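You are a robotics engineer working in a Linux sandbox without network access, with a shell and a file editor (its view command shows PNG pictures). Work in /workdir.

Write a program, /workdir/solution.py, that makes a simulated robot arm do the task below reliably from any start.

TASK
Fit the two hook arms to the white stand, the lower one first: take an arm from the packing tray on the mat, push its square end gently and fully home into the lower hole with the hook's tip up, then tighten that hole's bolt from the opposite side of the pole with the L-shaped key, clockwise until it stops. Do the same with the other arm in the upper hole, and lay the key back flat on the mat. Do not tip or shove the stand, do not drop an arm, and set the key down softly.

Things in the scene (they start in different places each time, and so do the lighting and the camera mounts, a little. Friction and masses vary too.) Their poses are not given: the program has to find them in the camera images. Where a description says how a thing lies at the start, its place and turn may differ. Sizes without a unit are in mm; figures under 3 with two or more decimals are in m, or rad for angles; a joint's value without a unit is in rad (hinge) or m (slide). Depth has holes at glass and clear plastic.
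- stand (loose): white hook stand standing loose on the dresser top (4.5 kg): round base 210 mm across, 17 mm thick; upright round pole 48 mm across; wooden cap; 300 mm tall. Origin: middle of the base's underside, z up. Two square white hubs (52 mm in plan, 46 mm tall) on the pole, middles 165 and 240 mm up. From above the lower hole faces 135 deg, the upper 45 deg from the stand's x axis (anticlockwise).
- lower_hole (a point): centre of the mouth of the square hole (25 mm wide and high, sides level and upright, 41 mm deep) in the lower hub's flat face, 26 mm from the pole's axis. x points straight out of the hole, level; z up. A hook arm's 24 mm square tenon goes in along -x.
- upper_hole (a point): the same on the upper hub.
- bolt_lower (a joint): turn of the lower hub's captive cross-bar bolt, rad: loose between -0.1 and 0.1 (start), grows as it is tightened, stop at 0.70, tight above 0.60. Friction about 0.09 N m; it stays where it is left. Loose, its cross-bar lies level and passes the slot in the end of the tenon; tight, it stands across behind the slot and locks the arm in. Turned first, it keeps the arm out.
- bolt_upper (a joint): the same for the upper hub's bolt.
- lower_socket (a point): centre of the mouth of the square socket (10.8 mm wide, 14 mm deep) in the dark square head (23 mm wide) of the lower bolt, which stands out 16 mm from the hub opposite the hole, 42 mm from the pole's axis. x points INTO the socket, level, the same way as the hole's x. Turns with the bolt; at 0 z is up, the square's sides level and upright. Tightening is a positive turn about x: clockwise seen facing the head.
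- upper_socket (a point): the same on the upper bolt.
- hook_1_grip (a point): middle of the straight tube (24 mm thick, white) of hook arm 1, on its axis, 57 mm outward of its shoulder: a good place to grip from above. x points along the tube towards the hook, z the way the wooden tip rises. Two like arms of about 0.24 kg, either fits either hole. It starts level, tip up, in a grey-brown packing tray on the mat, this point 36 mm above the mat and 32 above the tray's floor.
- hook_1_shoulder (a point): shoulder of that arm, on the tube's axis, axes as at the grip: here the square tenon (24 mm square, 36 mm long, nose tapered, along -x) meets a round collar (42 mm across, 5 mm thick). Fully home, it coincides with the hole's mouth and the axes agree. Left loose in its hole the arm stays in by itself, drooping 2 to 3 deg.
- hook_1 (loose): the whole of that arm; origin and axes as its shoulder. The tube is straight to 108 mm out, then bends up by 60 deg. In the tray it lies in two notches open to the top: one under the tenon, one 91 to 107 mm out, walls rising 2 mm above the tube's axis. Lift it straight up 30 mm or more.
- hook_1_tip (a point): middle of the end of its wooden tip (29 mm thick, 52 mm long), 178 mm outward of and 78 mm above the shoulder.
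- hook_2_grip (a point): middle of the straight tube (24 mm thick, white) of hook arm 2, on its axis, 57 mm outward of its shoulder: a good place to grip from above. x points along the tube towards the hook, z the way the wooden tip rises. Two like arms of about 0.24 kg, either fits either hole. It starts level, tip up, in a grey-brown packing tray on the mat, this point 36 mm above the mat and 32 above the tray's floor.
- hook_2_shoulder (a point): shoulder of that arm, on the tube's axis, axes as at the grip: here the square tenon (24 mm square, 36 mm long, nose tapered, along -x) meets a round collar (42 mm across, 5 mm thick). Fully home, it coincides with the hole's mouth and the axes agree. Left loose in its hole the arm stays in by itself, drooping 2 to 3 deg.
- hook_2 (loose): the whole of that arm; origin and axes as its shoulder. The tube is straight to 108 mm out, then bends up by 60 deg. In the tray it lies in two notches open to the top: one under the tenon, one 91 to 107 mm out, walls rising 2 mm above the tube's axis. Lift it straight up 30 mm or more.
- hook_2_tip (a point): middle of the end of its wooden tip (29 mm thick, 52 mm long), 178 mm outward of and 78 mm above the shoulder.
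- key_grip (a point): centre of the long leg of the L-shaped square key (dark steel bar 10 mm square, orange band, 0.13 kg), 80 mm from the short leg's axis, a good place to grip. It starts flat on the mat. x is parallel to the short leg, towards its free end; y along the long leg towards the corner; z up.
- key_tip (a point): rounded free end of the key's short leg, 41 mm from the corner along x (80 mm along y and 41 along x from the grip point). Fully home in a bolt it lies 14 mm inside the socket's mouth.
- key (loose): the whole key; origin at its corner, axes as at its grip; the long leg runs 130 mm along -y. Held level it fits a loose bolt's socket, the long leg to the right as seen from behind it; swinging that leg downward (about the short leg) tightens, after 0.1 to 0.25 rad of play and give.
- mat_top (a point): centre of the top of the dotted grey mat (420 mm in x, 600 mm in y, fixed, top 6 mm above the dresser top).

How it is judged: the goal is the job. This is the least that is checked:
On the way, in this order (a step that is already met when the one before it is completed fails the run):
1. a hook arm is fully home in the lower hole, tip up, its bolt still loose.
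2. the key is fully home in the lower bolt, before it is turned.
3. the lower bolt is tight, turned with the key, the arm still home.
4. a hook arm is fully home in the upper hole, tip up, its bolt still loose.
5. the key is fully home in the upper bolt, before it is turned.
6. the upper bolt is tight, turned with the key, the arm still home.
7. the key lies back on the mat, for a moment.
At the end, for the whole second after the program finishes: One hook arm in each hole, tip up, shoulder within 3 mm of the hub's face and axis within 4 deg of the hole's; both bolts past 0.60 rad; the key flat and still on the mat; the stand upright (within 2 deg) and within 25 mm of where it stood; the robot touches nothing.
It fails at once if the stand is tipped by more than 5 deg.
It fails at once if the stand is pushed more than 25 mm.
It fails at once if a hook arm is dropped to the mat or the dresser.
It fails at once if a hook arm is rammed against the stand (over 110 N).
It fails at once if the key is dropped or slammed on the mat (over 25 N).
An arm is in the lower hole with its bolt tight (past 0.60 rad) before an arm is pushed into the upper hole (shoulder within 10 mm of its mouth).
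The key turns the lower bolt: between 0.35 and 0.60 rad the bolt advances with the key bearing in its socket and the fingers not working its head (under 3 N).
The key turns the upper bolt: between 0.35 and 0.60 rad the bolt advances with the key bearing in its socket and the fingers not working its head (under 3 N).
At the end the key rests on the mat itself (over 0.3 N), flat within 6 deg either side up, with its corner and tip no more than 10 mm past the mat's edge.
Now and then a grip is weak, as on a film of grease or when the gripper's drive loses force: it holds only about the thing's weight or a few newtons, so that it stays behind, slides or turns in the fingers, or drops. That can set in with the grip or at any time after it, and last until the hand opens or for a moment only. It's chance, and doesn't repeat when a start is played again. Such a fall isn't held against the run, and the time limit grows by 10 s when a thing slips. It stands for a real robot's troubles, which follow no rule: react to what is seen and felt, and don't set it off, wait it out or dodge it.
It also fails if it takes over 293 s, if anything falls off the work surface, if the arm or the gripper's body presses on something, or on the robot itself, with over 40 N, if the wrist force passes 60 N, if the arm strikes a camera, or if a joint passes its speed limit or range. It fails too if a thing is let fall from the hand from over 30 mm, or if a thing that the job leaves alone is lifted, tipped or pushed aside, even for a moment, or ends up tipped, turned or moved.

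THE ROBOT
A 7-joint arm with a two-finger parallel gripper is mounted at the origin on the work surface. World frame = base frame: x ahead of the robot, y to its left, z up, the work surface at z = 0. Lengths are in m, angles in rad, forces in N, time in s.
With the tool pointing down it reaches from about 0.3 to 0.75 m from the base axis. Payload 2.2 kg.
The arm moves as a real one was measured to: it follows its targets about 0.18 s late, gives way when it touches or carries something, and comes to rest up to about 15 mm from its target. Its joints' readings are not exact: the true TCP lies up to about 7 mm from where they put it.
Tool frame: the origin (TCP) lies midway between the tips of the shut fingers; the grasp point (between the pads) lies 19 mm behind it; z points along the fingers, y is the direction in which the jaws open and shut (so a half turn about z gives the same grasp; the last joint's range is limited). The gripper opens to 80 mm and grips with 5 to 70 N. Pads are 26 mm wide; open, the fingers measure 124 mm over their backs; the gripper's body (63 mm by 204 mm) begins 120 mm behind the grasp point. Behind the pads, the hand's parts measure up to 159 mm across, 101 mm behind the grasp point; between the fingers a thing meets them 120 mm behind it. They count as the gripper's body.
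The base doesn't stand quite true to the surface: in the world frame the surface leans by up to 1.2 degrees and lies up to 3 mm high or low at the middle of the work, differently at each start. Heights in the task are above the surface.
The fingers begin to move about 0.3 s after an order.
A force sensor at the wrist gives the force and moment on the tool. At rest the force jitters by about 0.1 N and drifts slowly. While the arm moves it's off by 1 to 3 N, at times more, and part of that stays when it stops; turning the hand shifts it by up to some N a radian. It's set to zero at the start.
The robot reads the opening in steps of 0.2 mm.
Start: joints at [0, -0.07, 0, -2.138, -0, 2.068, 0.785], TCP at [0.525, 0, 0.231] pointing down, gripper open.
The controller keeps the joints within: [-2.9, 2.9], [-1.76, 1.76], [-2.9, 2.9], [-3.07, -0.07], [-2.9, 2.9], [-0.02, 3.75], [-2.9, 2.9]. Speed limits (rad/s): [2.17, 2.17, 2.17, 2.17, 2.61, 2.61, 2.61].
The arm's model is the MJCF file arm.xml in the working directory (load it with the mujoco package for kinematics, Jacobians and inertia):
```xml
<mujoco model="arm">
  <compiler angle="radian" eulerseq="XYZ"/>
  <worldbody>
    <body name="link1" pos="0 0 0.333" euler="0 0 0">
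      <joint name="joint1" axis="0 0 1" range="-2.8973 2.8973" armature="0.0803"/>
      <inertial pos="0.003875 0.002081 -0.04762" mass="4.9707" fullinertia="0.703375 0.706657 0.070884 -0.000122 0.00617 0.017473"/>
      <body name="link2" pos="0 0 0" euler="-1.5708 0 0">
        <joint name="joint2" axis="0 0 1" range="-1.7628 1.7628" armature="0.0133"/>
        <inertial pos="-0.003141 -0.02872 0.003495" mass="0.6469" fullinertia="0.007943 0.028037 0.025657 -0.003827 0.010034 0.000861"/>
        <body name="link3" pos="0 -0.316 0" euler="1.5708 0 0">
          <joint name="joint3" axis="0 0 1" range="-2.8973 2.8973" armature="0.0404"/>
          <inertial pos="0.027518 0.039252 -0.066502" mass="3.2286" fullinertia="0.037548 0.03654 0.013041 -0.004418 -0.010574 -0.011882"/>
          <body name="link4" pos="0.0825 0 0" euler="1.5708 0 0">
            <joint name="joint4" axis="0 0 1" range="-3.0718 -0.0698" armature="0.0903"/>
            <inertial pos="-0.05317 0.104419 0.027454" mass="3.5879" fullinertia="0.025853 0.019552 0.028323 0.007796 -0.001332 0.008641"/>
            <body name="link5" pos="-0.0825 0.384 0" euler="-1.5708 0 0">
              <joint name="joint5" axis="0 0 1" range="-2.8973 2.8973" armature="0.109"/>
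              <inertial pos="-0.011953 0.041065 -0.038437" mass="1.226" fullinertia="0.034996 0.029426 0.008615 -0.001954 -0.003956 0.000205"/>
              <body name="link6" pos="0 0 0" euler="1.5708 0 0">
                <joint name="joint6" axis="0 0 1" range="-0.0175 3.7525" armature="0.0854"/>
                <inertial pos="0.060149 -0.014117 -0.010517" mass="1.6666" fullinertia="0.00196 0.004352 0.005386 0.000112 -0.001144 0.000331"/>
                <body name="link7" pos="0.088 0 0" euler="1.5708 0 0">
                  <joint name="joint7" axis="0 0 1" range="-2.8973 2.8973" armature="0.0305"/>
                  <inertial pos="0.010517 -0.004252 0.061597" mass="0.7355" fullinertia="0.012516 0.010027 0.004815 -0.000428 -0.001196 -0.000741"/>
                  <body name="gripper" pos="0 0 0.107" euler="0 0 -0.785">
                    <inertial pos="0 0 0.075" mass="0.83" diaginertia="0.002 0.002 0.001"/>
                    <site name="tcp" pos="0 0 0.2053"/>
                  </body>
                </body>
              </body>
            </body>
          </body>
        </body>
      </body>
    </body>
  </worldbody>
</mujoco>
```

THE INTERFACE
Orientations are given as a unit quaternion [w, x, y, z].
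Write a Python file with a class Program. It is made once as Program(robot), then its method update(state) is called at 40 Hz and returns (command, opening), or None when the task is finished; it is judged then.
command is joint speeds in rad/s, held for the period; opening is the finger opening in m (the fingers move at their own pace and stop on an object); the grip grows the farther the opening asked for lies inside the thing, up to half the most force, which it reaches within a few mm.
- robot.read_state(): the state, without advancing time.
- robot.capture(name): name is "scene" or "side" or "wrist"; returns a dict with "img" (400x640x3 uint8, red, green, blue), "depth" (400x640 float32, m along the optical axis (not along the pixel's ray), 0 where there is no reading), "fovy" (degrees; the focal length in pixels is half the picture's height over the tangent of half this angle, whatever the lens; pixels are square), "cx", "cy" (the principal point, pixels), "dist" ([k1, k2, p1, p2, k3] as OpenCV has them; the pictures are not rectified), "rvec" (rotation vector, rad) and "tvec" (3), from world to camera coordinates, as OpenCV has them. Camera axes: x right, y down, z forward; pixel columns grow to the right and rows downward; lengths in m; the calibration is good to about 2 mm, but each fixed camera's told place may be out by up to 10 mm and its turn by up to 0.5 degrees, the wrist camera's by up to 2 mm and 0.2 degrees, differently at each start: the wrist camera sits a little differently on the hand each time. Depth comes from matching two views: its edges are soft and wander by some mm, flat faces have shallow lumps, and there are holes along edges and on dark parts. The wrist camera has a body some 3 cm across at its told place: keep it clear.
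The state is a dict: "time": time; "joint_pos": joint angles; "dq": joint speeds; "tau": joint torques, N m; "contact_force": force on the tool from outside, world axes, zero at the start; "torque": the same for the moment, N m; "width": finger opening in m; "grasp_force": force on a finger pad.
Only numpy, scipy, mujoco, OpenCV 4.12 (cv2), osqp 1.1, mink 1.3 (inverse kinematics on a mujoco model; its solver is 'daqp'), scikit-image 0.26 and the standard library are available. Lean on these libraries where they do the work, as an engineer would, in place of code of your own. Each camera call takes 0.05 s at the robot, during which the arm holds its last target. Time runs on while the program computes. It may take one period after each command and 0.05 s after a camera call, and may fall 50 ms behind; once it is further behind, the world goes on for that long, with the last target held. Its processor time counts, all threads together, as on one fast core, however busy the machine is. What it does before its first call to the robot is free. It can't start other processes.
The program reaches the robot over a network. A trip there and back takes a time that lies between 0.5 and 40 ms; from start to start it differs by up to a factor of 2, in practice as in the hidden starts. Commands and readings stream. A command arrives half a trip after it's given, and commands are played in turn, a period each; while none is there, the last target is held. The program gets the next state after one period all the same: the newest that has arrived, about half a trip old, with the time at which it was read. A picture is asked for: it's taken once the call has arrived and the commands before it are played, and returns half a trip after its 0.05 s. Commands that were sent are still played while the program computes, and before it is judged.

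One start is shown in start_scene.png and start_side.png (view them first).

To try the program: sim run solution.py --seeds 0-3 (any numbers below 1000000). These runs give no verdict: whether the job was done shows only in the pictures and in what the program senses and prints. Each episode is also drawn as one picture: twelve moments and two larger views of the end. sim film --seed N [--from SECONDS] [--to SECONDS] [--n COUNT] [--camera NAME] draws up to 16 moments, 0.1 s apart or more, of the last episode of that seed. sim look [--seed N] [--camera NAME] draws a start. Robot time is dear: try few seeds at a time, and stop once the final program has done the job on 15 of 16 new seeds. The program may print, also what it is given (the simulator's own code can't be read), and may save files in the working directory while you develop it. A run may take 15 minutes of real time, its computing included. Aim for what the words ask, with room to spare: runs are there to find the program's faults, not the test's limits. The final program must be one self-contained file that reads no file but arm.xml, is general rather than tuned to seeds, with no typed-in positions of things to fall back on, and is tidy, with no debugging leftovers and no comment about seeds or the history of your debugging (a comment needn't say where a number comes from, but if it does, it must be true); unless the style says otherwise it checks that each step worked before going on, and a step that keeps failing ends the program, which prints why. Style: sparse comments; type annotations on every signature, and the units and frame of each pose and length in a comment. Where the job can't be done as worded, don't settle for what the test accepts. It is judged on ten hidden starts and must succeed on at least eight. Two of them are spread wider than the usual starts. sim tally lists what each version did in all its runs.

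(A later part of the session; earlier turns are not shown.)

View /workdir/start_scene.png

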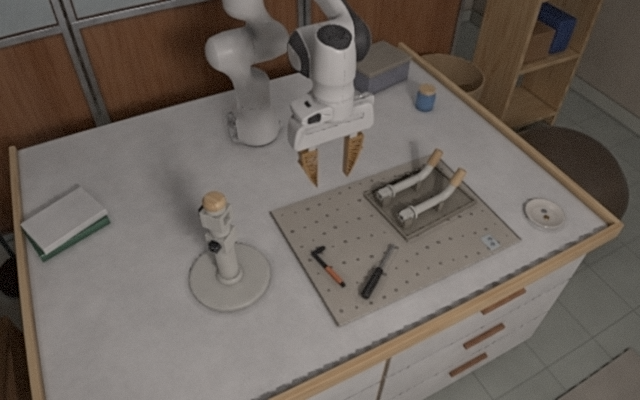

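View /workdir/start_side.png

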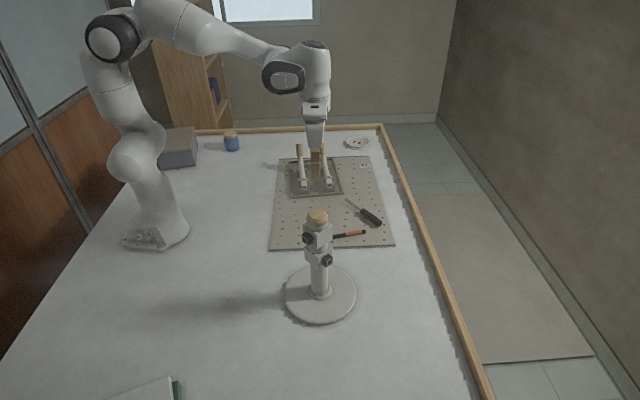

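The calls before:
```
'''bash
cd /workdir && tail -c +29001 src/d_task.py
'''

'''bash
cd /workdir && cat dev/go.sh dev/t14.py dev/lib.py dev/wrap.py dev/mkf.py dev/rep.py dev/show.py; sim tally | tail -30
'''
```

```text
h"] > 0.002:
                self.scene.load, self.scene.held = shape, inv(arm.tcp) @ at
                arm.payload = HOOK_WEIGHT if shape is HOOK else KEY_WEIGHT
                return
            self.say("the grip is weak; gripping again")
            yield from arm.fingers(0.04 if shape is HOOK else 0.025)
        raise Failure("the fingers get no firm grip")

    def lift(self, height: float) -> Task:
        """Lift the load by height (m); returns whether it came along."""
        yield from self.arm.move(raised(self.arm.fk(self.arm.ref), height), 0.06)
        yield from self.arm.wait(0.2)
        if self.arm.state["width"] < 0.002:
            self.scene.load, self.arm.payload = None, 0.0
        return self.scene.load is not None

    def let_go(self, opening: float, back: float = 0.05) -> Task:
        """Open the fingers to opening (m) and draw back (m) along them."""
        self.scene.load, self.arm.payload = None, 0.0
        yield from self.arm.fingers(opening)
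        yield from self.arm.move(self.arm.fk(self.arm.ref) @ pose((0, 0, -back)))
        yield from self.arm.wait(0.2)

    def touch_down(self, distance: float, force: float) -> Task:
        """Go down by at most distance (m) until force (N) is felt."""
        yield from self.arm.settle(0.001)
        self.arm.tare()
        if not (yield from self.arm.press(-UP, distance, force, 0.008)):
            raise Failure("there was nothing underneath")

    def see_load(self) -> bool:
        """Look how the load lies in the fingers; False if it is felt but cannot be made out."""
        try:
            self.scene.track_load(self.scene.look())
        except Failure:
            if self.scene.load is None:
                raise
            return False
        return True

    def observe(self, hub: int) -> View:
        """Find the load and the stand in one picture."""
        view = self.scene.look()
        self.scene.track_stand(view, hub)
        self.scene.track_load(view)
        return view

    def line_up(self, hub: int, place: Callable[[], Pose],
                cost: Callable[[int, Pose], float]) -> Task:
        """Bring the load to a pose at the stand by sight."""
        arm, scene = self.arm, self.scene
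        for _ in range(4):
            held = scene.held
            yield from arm.move(place() @ inv(held), 0.06)
            yield from arm.settle(0.0006)
            view = self.observe(hub)
            if norm(offset(held, scene.held)) > 0.05 and cost(hub, inv(scene.held)) > UNFIT:
                raise Failure("it turned in the fingers")
            miss = offset(place(), scene.tool_in(view) @ scene.held)
            if abs(miss[0]) < 0.003 and norm(miss[1:3]) < 0.001 and norm(miss[3:]) < 0.02:
                return
        if norm(miss[1:3]) > 0.0025 or norm(miss[3:]) > 0.05:
            raise Failure("it could not be lined up")

    def pick_hook(self, hub: int) -> Task:
        arm, scene = self.arm, self.scene
        if len(scene.hooks) < 2 - hub:
            scene.hooks = yield from self.search(HOOK, 2 - hub)
        hook = scene.hooks.pop(0)
        grasp = self.planner.choose_hook_grasp(hook, hub)
        arm.opening = 0.055 if hook[2, 2] > 0.95 else 0.04
        yield from arm.travel(self.planner.route(hook @ grasp @ HOVER, [hook]))
        yield from arm.wait(0.25)
        view = scene.look().without_floor(scene.level_at(hook[:3, 3]) @ pose((0, 0, -0.02)))
        hook = view.fit(HOOK, hook, LEVEL if hook[2, 2] > 0.998 else ANY_WAY, HOOK_GRIP, 0.016)
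        confirmed, through = view.support(HOOK, hook)
        if confirmed < 0.3 or through > 0.1:
            raise Failure("the arm is not where it was seen")
        yield from arm.move(hook @ grasp, 0.08)
        yield from arm.settle(0.0008)
        yield from self.grip(HOOK, hook)
        if not (yield from self.lift(0.045)):
            scene.hooks.insert(0, hook)
            raise Failure("the arm stayed behind")

    def cradle_hook(self) -> Task:
        """Put the held hook into a free place in the tray, as upright as the hand allows."""
        arm, scene = self.arm, self.scene
        cradle = max(scene.cradles, key=lambda each: min(
            (norm(twist(each, hook)[:3]) for hook in scene.hooks), default=0))
        rolls = map(about_x, (0, 0.15, -0.15, 0.3, -0.3, np.pi / 2, -np.pi / 2))
        roll = next((each for each in rolls if (each @ inv(scene.held))[2, 2] < -0.58), None)
        if roll is None:
            yield from self.lower_hook()
            return
        yield from self.go(raised(cradle, 0.05) @ roll @ inv(scene.held))
        self.see_load()
        cradle = scene.look().without_floor(cradle @ pose((0, 0, -0.03))).fit(
            CRADLE, cradle, (0.005,) * 3 + (0.005, 0.005, 0.01), gate=0.01)
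        yield from arm.move(raised(cradle, 0.02) @ roll @ inv(scene.held), 0.06)
        yield from arm.settle(0.0008)
        arm.tare()
        yield from arm.press(-UP, 0.03, 4.0, 0.012, 0.003)
        scene.hooks.insert(0, arm.tcp @ scene.held)
        yield from arm.ease()
        yield from self.let_go(0.04)

    def lower_hook(self) -> Task:
        """Lower a hook that dangles in the fingers until it touches bare mat, and ease it down."""
        arm, scene = self.arm, self.scene
        place = max(self.places, key=lambda each: norm(twist(each, self.key)[:3]))
        tool = place @ key_grasp(0.06, 0.0)
        depth = tool[2, 3] - apply(tool @ scene.held, HOOK.skin)[:, 2].min()
        yield from self.go(raised(tool, max(depth, 0.0) + 0.025))
        yield from self.touch_down(0.06, 2.0)
        yield from arm.ease()
        yield from self.slacken(0.021, 0.026)
        yield from self.let_go(0.055)

    def slacken(self, tight: float, loose: float) -> Task:
        """Open slowly from tight to loose (m), so that the load slides down and does not fall."""
        for opening in np.linspace(tight, loose, 40):
            self.arm.opening = opening
            yield from self.arm.wait(DT)

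    def push_hook(self, hub: int, gap: float) -> Task:
        """Push the held hook, its shoulder gap (m) from the hub, until it stops."""
        self.arm.tare()
        yield from self.arm.press(-self.scene.hole(hub)[:3, 0], gap + 0.005, 6.0, 0.016, 0.002)
        yield from self.arm.ease()

    def fit_hook(self, hub: int) -> Task:
        arm, scene, planner = self.arm, self.scene, self.planner
        if scene.load is None:
            yield from self.pick_hook(hub)
        seen = self.see_load()
        scene.track_tip()
        if not seen or planner.hook_cost(hub, inv(scene.held)) > UNFIT:
            yield from self.cradle_hook()
            raise Failure("the arm needs a better grip")
        standoff = planner.standoff(inv(scene.held))
        yield from self.go(scene.hole(hub) @ pose((max(standoff, 0.066), 0, 0)) @ inv(scene.held))
        self.observe(hub)
        scene.track_tip()
        if planner.hook_cost(hub, inv(scene.held)) > 2 * UNFIT:
            raise Failure("the arm turned in the fingers")
        yield from self.line_up(hub, lambda: scene.hole(hub) @ pose((standoff, 0, 0)),
                                planner.hook_cost)
        yield from self.push_hook(hub, standoff)
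        gap = scene.hook_gap(scene.look(), hub)
        if gap is None:
            if arm.state["width"] < 0.01:
                yield from self.let_go(0.055)
                raise Failure("the arm slipped out of the fingers")
            gap = offset(scene.hole(hub), arm.tcp @ scene.held)[0]
        if gap > 0.01:
            yield from arm.press(scene.hole(hub)[:3, 0], 0.06 - gap, 10.0, 0.02, 0.002)
            yield from arm.wait(0.3)
            raise Failure(f"the arm stopped {gap * 1e3:.0f} mm short")
        yield from self.let_go(0.055)
        scene.fitted = hub + 1

    def seat_hook(self, hub: int) -> Task:
        """See that the loose hook is home; if not, grip it anew and push again."""
        arm, scene = self.arm, self.scene
        outward = 0.035 - offset(scene.hole(hub), arm.tcp @ scene.mount)[0]
        if outward > 0.005:
            yield from arm.move(pose(scene.hole(hub)[:3, 0] * outward) @ arm.fk(arm.ref))
            yield from arm.wait(0.25)
        view = scene.look()
        scene.track_stand(view, hub)
        guess = scene.hole(hub) @ pose((scene.hook_gap(view, hub) or 0.0, 0, 0), (0, 0.04, 0))
        hook = view.fit(HOOK, guess, (0.005, 0.001, 0.001, 0.02, 0.05, 0.02), gate=0.006)
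        confirmed, through = view.support(HOOK, hook)
        if confirmed < 0.15 or through > 0.1:
            raise Failure("the arm is not in its hole")
        gap = offset(scene.hole(hub), hook)[0]
        if gap > 0.0025:
            yield from arm.move(hook @ inv(scene.held) @ pose((0, 0, -0.05)))
            yield from arm.move(hook @ inv(scene.held), 0.08)
            yield from arm.settle(0.0008)
            yield from self.grip(HOOK, hook)
            yield from arm.move(scene.hole(hub) @ pose((gap, 0, 0)) @ inv(scene.held), 0.01)
            yield from arm.wait(0.25)
            yield from self.push_hook(hub, gap)
            yield from self.let_go(0.055)
            raise Failure(f"it stood {gap * 1e3:.1f} mm out")

    def pick_key(self, hub: int | None) -> Task:
        arm, scene = self.arm, self.scene
        key = self.key if self.key is not None else (yield from self.search(KEY, 1))[0]
        self.key = None
        grasp = self.planner.choose_key_grasp(key, hub)
        arm.opening = 0.035
        yield from self.go(raised(key @ grasp, 0.04))
        key = self.see_key(key)
        yield from arm.move(raised(key @ grasp, 0.004), 0.08)
        yield from self.touch_down(0.025, 2.5)
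        yield from arm.ease()
        yield from arm.move(raised(arm.tcp, 0.0007))
        yield from self.grip(KEY, key)
        if not (yield from self.lift(0.035)):
            self.key = key
            raise Failure("the key stayed behind")

    def see_key(self, guess: Pose) -> Pose:
        """Pose of the key that lies under the hand."""
        view = self.scene.look().without_floor(self.scene.level_at(apply(guess, KEY_BAND)))
        near = [guess @ pose((x, y, 0), (0, 0, yaw)) for yaw in (-0.1, 0, 0.1)
                for x in np.arange(-0.016, 0.017, 0.004) for y in np.arange(-0.016, 0.017, 0.004)]
        key = fit_lying_key(view, view.best_guesses(KEY, near, 1)[0],
                            (0.02, 0.02, 0.02, 0.03, 0.03, 0.2))
        confirmed, through = view.support(KEY, key)
        if confirmed < 0.5 or through > 0.12:
            raise Failure("the key is not where it was expected")
        return key

    def lay_key(self) -> Task:
        """Set the held key down. If it hangs too askew for the hand to level it, its lower end
        lands first and it is tipped flat about that end."""
        arm, scene = self.arm, self.scene
        flat = self.key_place
        if scene.held[2, 2] > 0.3:
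            flat = flat @ pose((KEY_LEG - 0.005, 0, 0)) @ OVER

        def plan() -> tuple[Pose, Pose, float]:
            tool = flat @ inv(scene.held)
            lean = np.arctan2(np.cross(tool[:3, 2], -UP) @ flat[:3, 0], -tool[2, 2])
            excess = lean - np.clip(lean, -0.6, 0.6)
            end = flat @ pose(KEY_END * (excess * flat[2, 2] > 0))
            return end @ about_x(excess) @ inv(end) @ tool, end, excess

        yield from self.go(raised(plan()[0], 0.04))
        self.see_load()
        tool, end, excess = plan()
        yield from arm.move(raised(tool, 0.008), 0.06)
        yield from self.touch_down(0.02, 2.0)
        yield from arm.ease()
        yield from arm.fingers(LIGHT_PINCH)
        if abs(excess) > 0.15:
            end = pose(twist(tool, arm.tcp)[:3]) @ end
            tool, pinch, path = arm.tcp, pinched(KEY, scene.held)[0], [arm.ref]
            for turn in np.linspace(0, 0.12 * np.sign(excess) - excess, 15):
                path.append(arm.follow(swung(tool, pinch, end, turn, 0.0), path[-1]))
            yield from arm.travel(path, 0.03)
            yield from arm.press(-UP, 0.02, 4.0, 0.008)
            yield from arm.ease()
        yield from self.slacken(LIGHT_PINCH, 0.011)
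        yield from self.let_go(0.035)
        self.key = self.see_key(flat)

    def return_key(self) -> Task:
        """Put the key in its place on the mat, from the hand or from wherever it lies."""
        if self.scene.load is None:
            yield from self.pick_key(None)
        self.see_load()
        yield from self.lay_key()
        miss = offset(self.key_place, self.key)
        if norm(miss[:2]) > 0.05 or abs(self.key[:3, 2] @ self.key_place[:3, 2]) < np.cos(0.08):
            raise Failure("the key does not lie flat in its place")

    def tighten(self, hub: int) -> Task:
        arm, scene, planner = self.arm, self.scene, self.planner

        def before(gap: float) -> Pose:
            return planner.key_seat(hub, inv(scene.held)) @ pose((-SOCKET_DEPTH - gap, 0, 0))

        if scene.bolts[hub] > BOLT_TIGHT:
            return
        if scene.load is None:
            yield from self.pick_key(hub)
        if not self.see_load() or planner.key_cost(hub, inv(scene.held)) > UNFIT:
            yield from self.lay_key()
            raise Failure("the key needs a better grip")
        yield from self.go(before(0.024) @ inv(scene.held))
        scene.track_bolt(self.observe(hub), hub)
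        if planner.key_cost(hub, inv(scene.held)) > 2 * UNFIT:
            raise Failure("the key turned in the fingers")
        yield from self.line_up(hub, lambda: before(0.006), planner.key_cost)
        arm.tare()
        try:
            yield from self.turn_bolt(hub)
        except Failure as failure:
            self.say(f"turning the key: {failure}")
        yield from self.withdraw_key(hub)
        if scene.bolts[hub] <= BOLT_TIGHT:
            raise Failure(f"the bolt stands at only {scene.bolts[hub]:.2f} rad")

    def key_depth(self, hub: int) -> float:
        """How far (m) the held key's tip is inside the socket's mouth."""
        return apply(inv(self.scene.socket(hub)) @ self.arm.tcp @ self.scene.held,
                     (KEY_LEG, 0, 0))[0]

    def observe_key(self, hub: int) -> Task:
        """Find the key and its bolt. If it has slipped from the fingers and hangs in the socket,
        grip it again there."""
        arm, scene = self.arm, self.scene
        if arm.state["grasp_force"] > 0.5 and arm.state["width"] > 0.002:
            scene.track_bolt(self.observe(hub), hub)
            return
        radius = -apply(inv(scene.held), pinched(KEY, scene.held)[0])[1]
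        yield from self.let_go(0.03, 0.015)
        view = scene.look()
        scene.track_stand(view, hub)
        scene.track_bolt(view, hub)
        key = scene.key_in_socket(view, hub)
        if key is None:
            raise Failure("the key slipped out of the fingers")
        self.say("the key slipped and hangs in the socket; gripping it again")
        tool = min((key @ key_grasp(radius, lean, scene.held[1, 0] < 0) @ pose((0, 0, 0.002))
                    for lean in np.arange(-0.6, 0.81, 0.1)),
                   key=lambda each: (self.planner.cost([each], scene.obstacles(), arm.ref)
                                     + norm(twist(each, arm.tcp)[3:])))
        yield from arm.move(tool @ pose((0, 0, -0.015)), 0.06)
        yield from arm.move(tool, 0.04)
        yield from arm.settle(0.0008)
        yield from self.grip(KEY, key)
        scene.track_bolt(self.observe(hub), hub)

    def seat_key(self, hub: int) -> Task:
        """Push the key to the bottom of the socket."""
        distance = SOCKET_DEPTH - self.key_depth(hub) + 0.006
        yield from self.arm.press(self.scene.socket(hub)[:3, 0], distance, 4.0, 0.01, 0.002)
        yield from self.arm.ease()
        yield from self.observe_key(hub)
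        if self.key_depth(hub) < SOCKET_DEPTH - 0.0012:
            raise Failure(f"the key went only {self.key_depth(hub) * 1e3:.0f} mm in")

    def turn_bolt(self, hub: int) -> Task:
        """Push the lined-up key home and swing it until the bolt is at its stop."""
        for _ in range(4):
            if self.key_depth(hub) < SOCKET_DEPTH - 0.002:
                yield from self.seat_key(hub)
            yield from self.swing_key(hub)
            yield from self.observe_key(hub)
            if self.scene.bolts[hub] > BOLT_STOP - 0.02:
                return

    def key_lead(self, hub: int) -> float:
        """How far (rad) the held key is turned ahead of the bolt."""
        held = self.scene.held
        return offset(self.planner.key_seat(hub, inv(held)), self.arm.tcp @ held)[3]

    def swing_key(self, hub: int) -> Task:
        """Swing the key round to the bolt's stop, pressing it lightly into the socket and
        yielding along its long leg."""
        arm, scene = self.arm, self.scene
        tool, socket, pinch = arm.fk(arm.ref), scene.socket(hub), pinched(KEY, scene.held)[0]
        angle = max(BOLT_STOP + KEY_PLAY - scene.bolts[hub] - self.key_lead(hub), 0.08)
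        cost, share = self.planner.swing_share(hub, arm.ref, pinch, angle)
        if cost > 2 * UNFIT:
            raise Failure("the key cannot be swung any further")
        if (1 - share) * angle > PAD_GIVE:
            yield from arm.fingers(LIGHT_PINCH)
        legs = scene.held[:3, :2]
        for turn in np.arange(0, angle, 0.25 * DT):
            if norm(arm.force) > 7.5 or arm.state["grasp_force"] < 0.5:
                break
            excess = arm.force @ arm.tcp[:3, :3] @ legs + (1.0, 0)
            tool = tool @ pose(legs @ (excess - np.clip(excess, -1, 1)) * 0.002 * DT)
            yield arm.step(arm.follow(swung(tool, pinch, socket, turn, share), arm.ref))
        yield from arm.settle(0.001, 0.4)

    def withdraw_key(self, hub: int) -> Task:
        """Swing the key back into its play, pull it out and see how the bolt stands."""
        arm, scene = self.arm, self.scene
        for _ in range(3):
            if scene.load is None or self.key_depth(hub) < -0.005:
                return
            socket, lead = scene.socket(hub), min(self.key_lead(hub), 0.25)
            if lead > 0.06:
                share = 0.3 if arm.opening > 0 else 1.0
                yield from arm.move(
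                    swung(arm.tcp, pinched(KEY, scene.held)[0], socket, 0.04 - lead, share), 0.03)
            if arm.opening > 0:
                yield from arm.fingers(0.0)
            yield from arm.press(-socket[:3, 0], self.key_depth(hub) + 0.016, 7.0, 0.025, 0.002)
            yield from arm.wait(0.3)
            yield from self.observe_key(hub)
        if self.key_depth(hub) > 0:
            raise Stuck("the key does not come out of the socket")
```

```text
#!/bin/bash
cd /workdir; cat src/*.py > solution.py; rm -f data/live_*; cat solution.py dev/wrap.py $3 > dev/run.py
sim run dev/run.py --seeds $1 > data/out.txt 2>&1
python - "$2" <<'P'
import re,os,sys
for l in open('data/out.txt'):
    m=re.match(r'seed (\d+)',l)
    if m: s=m[1]
    m=re.search(r'ID (\d+)',l)
    if m:
        if os.path.exists(f'data/run_{m[1]}.pkl'):
            for e in('pkl','txt'): os.rename(f'data/run_{m[1]}.{e}',f'data/s{s}.{e}')
            print(''.join(x for x in open(f'data/s{s}.txt') if not sys.argv[1] or not re.search(sys.argv[1],x)),end='')
    else: print(l,end='')
P
exec(open('dev/lib.py').read())
for sd,ii in((2,range(19,26)),(8,[19]),(9,[])):
    L=load(sd); a,s,p,key,pl=mkscene(L); s.fitted=1; s.hooks=s.hooks[1:]
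    for i in ii:
        k=s.find(view(L,i),KEY); print(sd,i,[fmt(x) for x in k])
        if k: kk=k[0]
    if ii: g=p.choose_key_grasp(kk,0); print(g[:3,2],g[1,3],p.key_cost(0,g))
    for h in(0,1):
        s.fitted=h+1; g=p.choose_key_grasp(key@OVER,h); print('flipped',h,g[:3,2],g[1,3],p.key_cost(h,g))
s.fitted=1; s.hooks=[]; h=s.find(view(L,39),HOOK)[0]; t=time.time(); g=p.choose_hook_grasp(h,1); print(g[:3,2],p.hook_cost(1,g),a.solve(h@g@HOVER),time.time()-t)
import pickle,time,sys,glob,os
exec(''.join(open(f).read() for f in sorted(glob.glob('src/*.py'))))
np.set_printoptions(precision=2,suppress=True,linewidth=200)
def draw(v,items,z=2):
    im=cv2.resize(v.image[...,::-1],None,fx=z,fy=z,interpolation=cv2.INTER_CUBIC)
    for sh,at in items:
        sv=sh.edged; sh.edged=[*sh.filled,*sh.hollow]
        o,a=sh.outline(apply(inv(at),v.camera[:3,3])); sh.edged=sv
        for u in v.project(apply(at,o))[0]: cv2.circle(im,tuple(np.round((u+.5)*z-.5).astype(int)),1 if z>2 else 0,(0,255,0),-1)
    return im
def fmt(X):
    t=twist(np.eye(4),X); return np.r_[t[:3]*1e3,np.degrees(t[3:])]
def load(seed):
    import gzip
    try: L=pickle.load(gzip.open(f'data/s{seed}.pkl','rb'))
    except gzip.BadGzipFile: return pickle.load(open(f'data/s{seed}.pkl','rb'))
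    for c,_,_ in L['shots']: c['img']=cv2.imdecode(c['img'],1)
    return L
def view(L,i):
    c,sh,st=L['shots'][i]; v=View(dict(c,depth=(c['depth']/1e4).astype('f4')),sh)
    if st and c['fovy']>65: v.mask_fingers(v.camera@inv(L['mount']),st['width'])
    return v
def shp(n): return globals()[n] if isinstance(n,str) else stand_shape(n)
def mkarm(L):
    class R: read_state=lambda s:L['st'][0][0]
    return Arm(R())
class Replay:
    def __init__(s,L): s.L=L; s.i=0
    def read_state(s): return s.L['st'][0][0]
    def capture(s,n):
        c=s.L['shots'][s.i][0]; s.i+=1; return dict(c,depth=(c['depth']/1e4).astype('f4'))
def mkscene(L):
    r=Replay(L); a=Arm(r); s=Scene(r,a); s.hooks=s.find(s.look(),HOOK); s.cradles=list(s.hooks); key=s.find(s.look(),KEY)[0]; pl=s.free_places(s.look(),key); s.find_stand(s.look())
    return a,s,Planner(a,s),key,pl
def parts(a,q,obs):
    H=a.HULL; o=[]
    for i in range(len(H)): a.HULL=H[i:i+1]; o.append(int(a.clearance([q],obs)*1e3))
    a.HULL=H; return o


import pickle, time as _t, os
np.set_printoptions(precision=2,suppress=True,linewidth=200)
def fmt(X):
    t=twist(np.eye(4),X); return np.r_[t[:3]*1e3,np.degrees(t[3:])].round(1)
_P=Program; LOG=dict(st=[],shots=[],fits=[],say=[]); LIVE=open(f"data/live_{_t.time_ns()}.txt","w")
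def note(m):
    LOG['say'].append(f"{LOG['p'].arm.state['time']:6.1f} [{len(LOG['shots'])-1}] {m}"); LIVE.write(LOG["say"][-1]+"\n"); LIVE.flush()
def hookm(cls,name,f):
    o=getattr(cls,name)
    def w(s,*a,**k):
        pre=getattr(s,'held',None); r=o(s,*a,**k); m=f(s,a,r,pre)
        if m: note('   . '+m)
        return r
    setattr(cls,name,w)
def hookg(cls,name,f):
    o=getattr(cls,name)
    def w(s,*a,**k):
        pre=LOG['p'].arm.tcp; r=yield from o(s,*a,**k); note('   . '+f(s,a,r,pre)); return r
    setattr(cls,name,w)
_vi=View.__init__; _vf=View.fit
def vi(s,shot,shift=(0,0,0)):
    _vi(s,shot,shift); s.n=len(LOG['shots']); LOG['shots'].append((dict(shot,img=cv2.imencode('.jpg',shot['img'],[1,96])[1],depth=(shot['depth']*1e4).clip(0,65535).astype('u2')),shift,LOG['st'][-1][0] if LOG['st'] else None))
def vf(s,shape,guess,*a,**k):
    X=_vf(s,shape,guess,*a,**k); LOG['fits'].append((s.n,'HOOK' if shape is HOOK else 'KEY' if shape is KEY else list(LOG['p'].scene.bolts),guess,X)); return X
View.__init__=vi; View.fit=vf
hookm(Scene,'track_load',lambda s,a,r,pre:f"{'SLIP' if norm(offset(pre,s.held)[:3])>.008 or norm(offset(pre,s.held)[3:])>.12 else 'held'} {fmt(inv(pre)@s.held)} {np.round(a[0].support(s.load,s.tool_in(a[0])@s.held),2)} w {s.arm.state['width']*1e3:.1f} g {s.arm.state['grasp_force']:.0f}")
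hookm(Scene,'track_bolt',lambda s,a,r,pre:f"BOLT {r:.3f} key {fmt(inv(s.socket(a[1]))@s.tool_in(a[0])@s.held@pose((.041,0,0)))} F {s.arm.force@s.socket(a[1])[:3,:3]}")
hookm(Scene,'hook_gap',lambda s,a,r,pre:f"collar {r and round(r*1e3,1)} kin {offset(s.hole(a[1]),s.arm.tcp@s.held)[0]*1e3:.1f}")
hookm(Scene,'find',lambda s,a,r,pre:f"find {[fmt(x) for x in r]}")
hookm(Scene,'find_stand',lambda s,a,r,pre:f"STAND {fmt(s.stand)}")
hookm(Planner,'choose_hook_grasp',lambda s,a,r,pre:f"GRASP hook z {r[:3,2]} cost {s.hook_cost(a[1],r):.2f}")
hookm(Planner,'choose_key_grasp',lambda s,a,r,pre:f"GRASP key z {r[:3,2]} r {r[1,3]:.3f} cost {s.key_cost(a[1] or 0,r):.2f}")
hookm(Planner,'choose_key_place',lambda s,a,r,pre:f"place {len(a[0])} {fmt(r)}")
hookm(Planner,'swing_share',lambda s,a,r,pre:a[1] is s.arm.ref and f"SWING {a[3]:.2f} {a[2]*1e3} {np.round(r,2)}")
hookm(Planner,'route',lambda s,a,r,pre:f"route top {max(s.arm.fk(q)[2,3] for q in r):.2f} room {s.arm.clearance(r[::2],s.scene.obstacles())*1e3:.0f} q {r[-1]}")
hookg(Arm,'press',lambda s,a,r,pre:f"press {r} {twist(pre,s.tcp)[:3]@a[0]*1e3:.1f} F {s.force@a[0]:.1f} of {norm(s.force):.1f}")
hookg(_P,'seat_hook',lambda s,a,r,pre:f"SEAT {fmt(inv(s.scene.hole(a[0]))@LOG['fits'][-1][-1])}")
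hookg(_P,'lay_key',lambda s,a,r,pre:f"LAID {fmt(inv(s.key_place)@s.key)}")
class Program(_P):
    def say(s,m): note(m)
    def update(s,st):
        LOG['p']=s
        try: r=super().update(st)
        except Exception:
            import traceback; s.say(traceback.format_exc()); r=None
        LOG['st'].append((st,s.arm.ref,s.arm.target,s.arm.bias,s.arm.zero,s.arm.opening))
        weak=hasattr(s,'scene') and s.scene.load is not None and st['grasp_force']<20 and all(x[5]==0 for x in LOG['st'][-30:])
        if weak!=getattr(s,'_w',False): note(f"   . WEAK {weak} {st['grasp_force']:.1f} w {st['width']*1e3:.1f}")
        s._w=weak
        if st['time']>291: r=None; note('TIMEOUT')
        if r is None: s.dump()
        return FAULT(s,r) if r and 'FAULT' in globals() else r
    def dump(s):
        n=int(abs([c for c,_,_ in LOG['shots'] if c['fovy']<65][0]['tvec'][0])*1e7)
        pickle.dump({k:v for k,v in LOG.items() if k!='p'}|dict(mount=s.scene.mount),(g:=__import__('gzip').open(f'data/run_{n}.pkl','wb',1))); g.close(); open(f'data/run_{n}.txt','w').write('\n'.join(LOG['say'])+'\n'); print('ID',n)
hookg(Arm,'fingers',lambda s,a,r,pre:f"fingers {a[0]} w {s.state['width']*1e3:.1f} g {s.state['grasp_force']:.1f}")
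import json,pickle,sys
F=eval(sys.argv[1]); json.dump([[abs(float(pickle.load(open(f'data/start_{s}.pkl','rb'))['side']['tvec'][0])),f] for s,f in F.items()],open('dev/faults.json','w'))
def rep(f,*ps):
    s=open(f).read()
    for a,b in zip(ps[::2],ps[1::2]):
        assert a in s,a; s=s.replace(a,b)
    open(f,'w').write(s)

def cut(f,a,b,new):
    s=open(f).read(); i=s.index(a); j=s.index(b,i) if b else len(s); open(f,'w').write(s[:i]+new+s[j:])
exec(open('dev/lib.py').read())
L=load(sys.argv[1]); mode=sys.argv[2]; ims=[]
for i in map(int,sys.argv[3:]):
    v=view(L,i); it=[(shp(f[1]),f[-1]) for f in L['fits'] if f[0]==i]
    im=draw(v,it,1) if mode=='f' else draw(v,it if mode=='z' else [],2)[60:560,340:1020].copy()
    cv2.putText(im,str(i),(5,25),0,.8,(0,0,255),2); ims.append(im)
if len(ims)%2: ims.append(ims[0]*0)
cv2.imwrite('pics/a.png',np.vstack([np.hstack(ims[i:i+2]) for i in range(0,len(ims),2)]))
version 1, dev/p0.py: 1 runs, on seeds 1; peak wrist force 1 N, highest fall 0 mm, largest shift of a thing to be left alone 0 mm
version 2, dev/p1.py: 14 runs, on seeds 0-13; peak wrist force 0 N, highest fall 0 mm, largest shift of a thing to be left alone 0 mm
version 3, dev/run.py: 1 runs, on seeds 1; peak wrist force 10 N, highest fall 0 mm, largest shift of a thing to be left alone 1 mm
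version 4, dev/run.py: 2 runs, on seeds 4-5; peak wrist force 8 N, highest fall 0 mm, largest shift of a thing to be left alone 0 mm
version 5, dev/run.py: 1 runs, on seeds 4; peak wrist force 12 N, highest fall 0 mm, largest shift of a thing to be left alone 0 mm
version 6, dev/run.py: 1 runs, on seeds 4; peak wrist force 2 N, highest fall 0 mm, largest shift of a thing to be left alone 0 mm
version 7, dev/run.py: 1 runs, on seeds 4; peak wrist force 13 N, highest fall 0 mm, largest shift of a thing to be left alone 0 mm
version 8, dev/run.py: 4 runs, on seeds 4-7; peak wrist force 14 N, highest fall 151 mm, largest shift of a thing to be left alone 12 mm
version 9, dev/run.py: 4 runs, on seeds 3-6; peak wrist force 8 N, highest fall 0 mm, largest shift of a thing to be left alone 0 mm
version 10, dev/run.py: 4 runs, on seeds 0,2,8-9; peak wrist force 7 N, highest fall 165 mm, largest shift of a thing to be left alone 169 mm
The program as it stands hasn't run.
```

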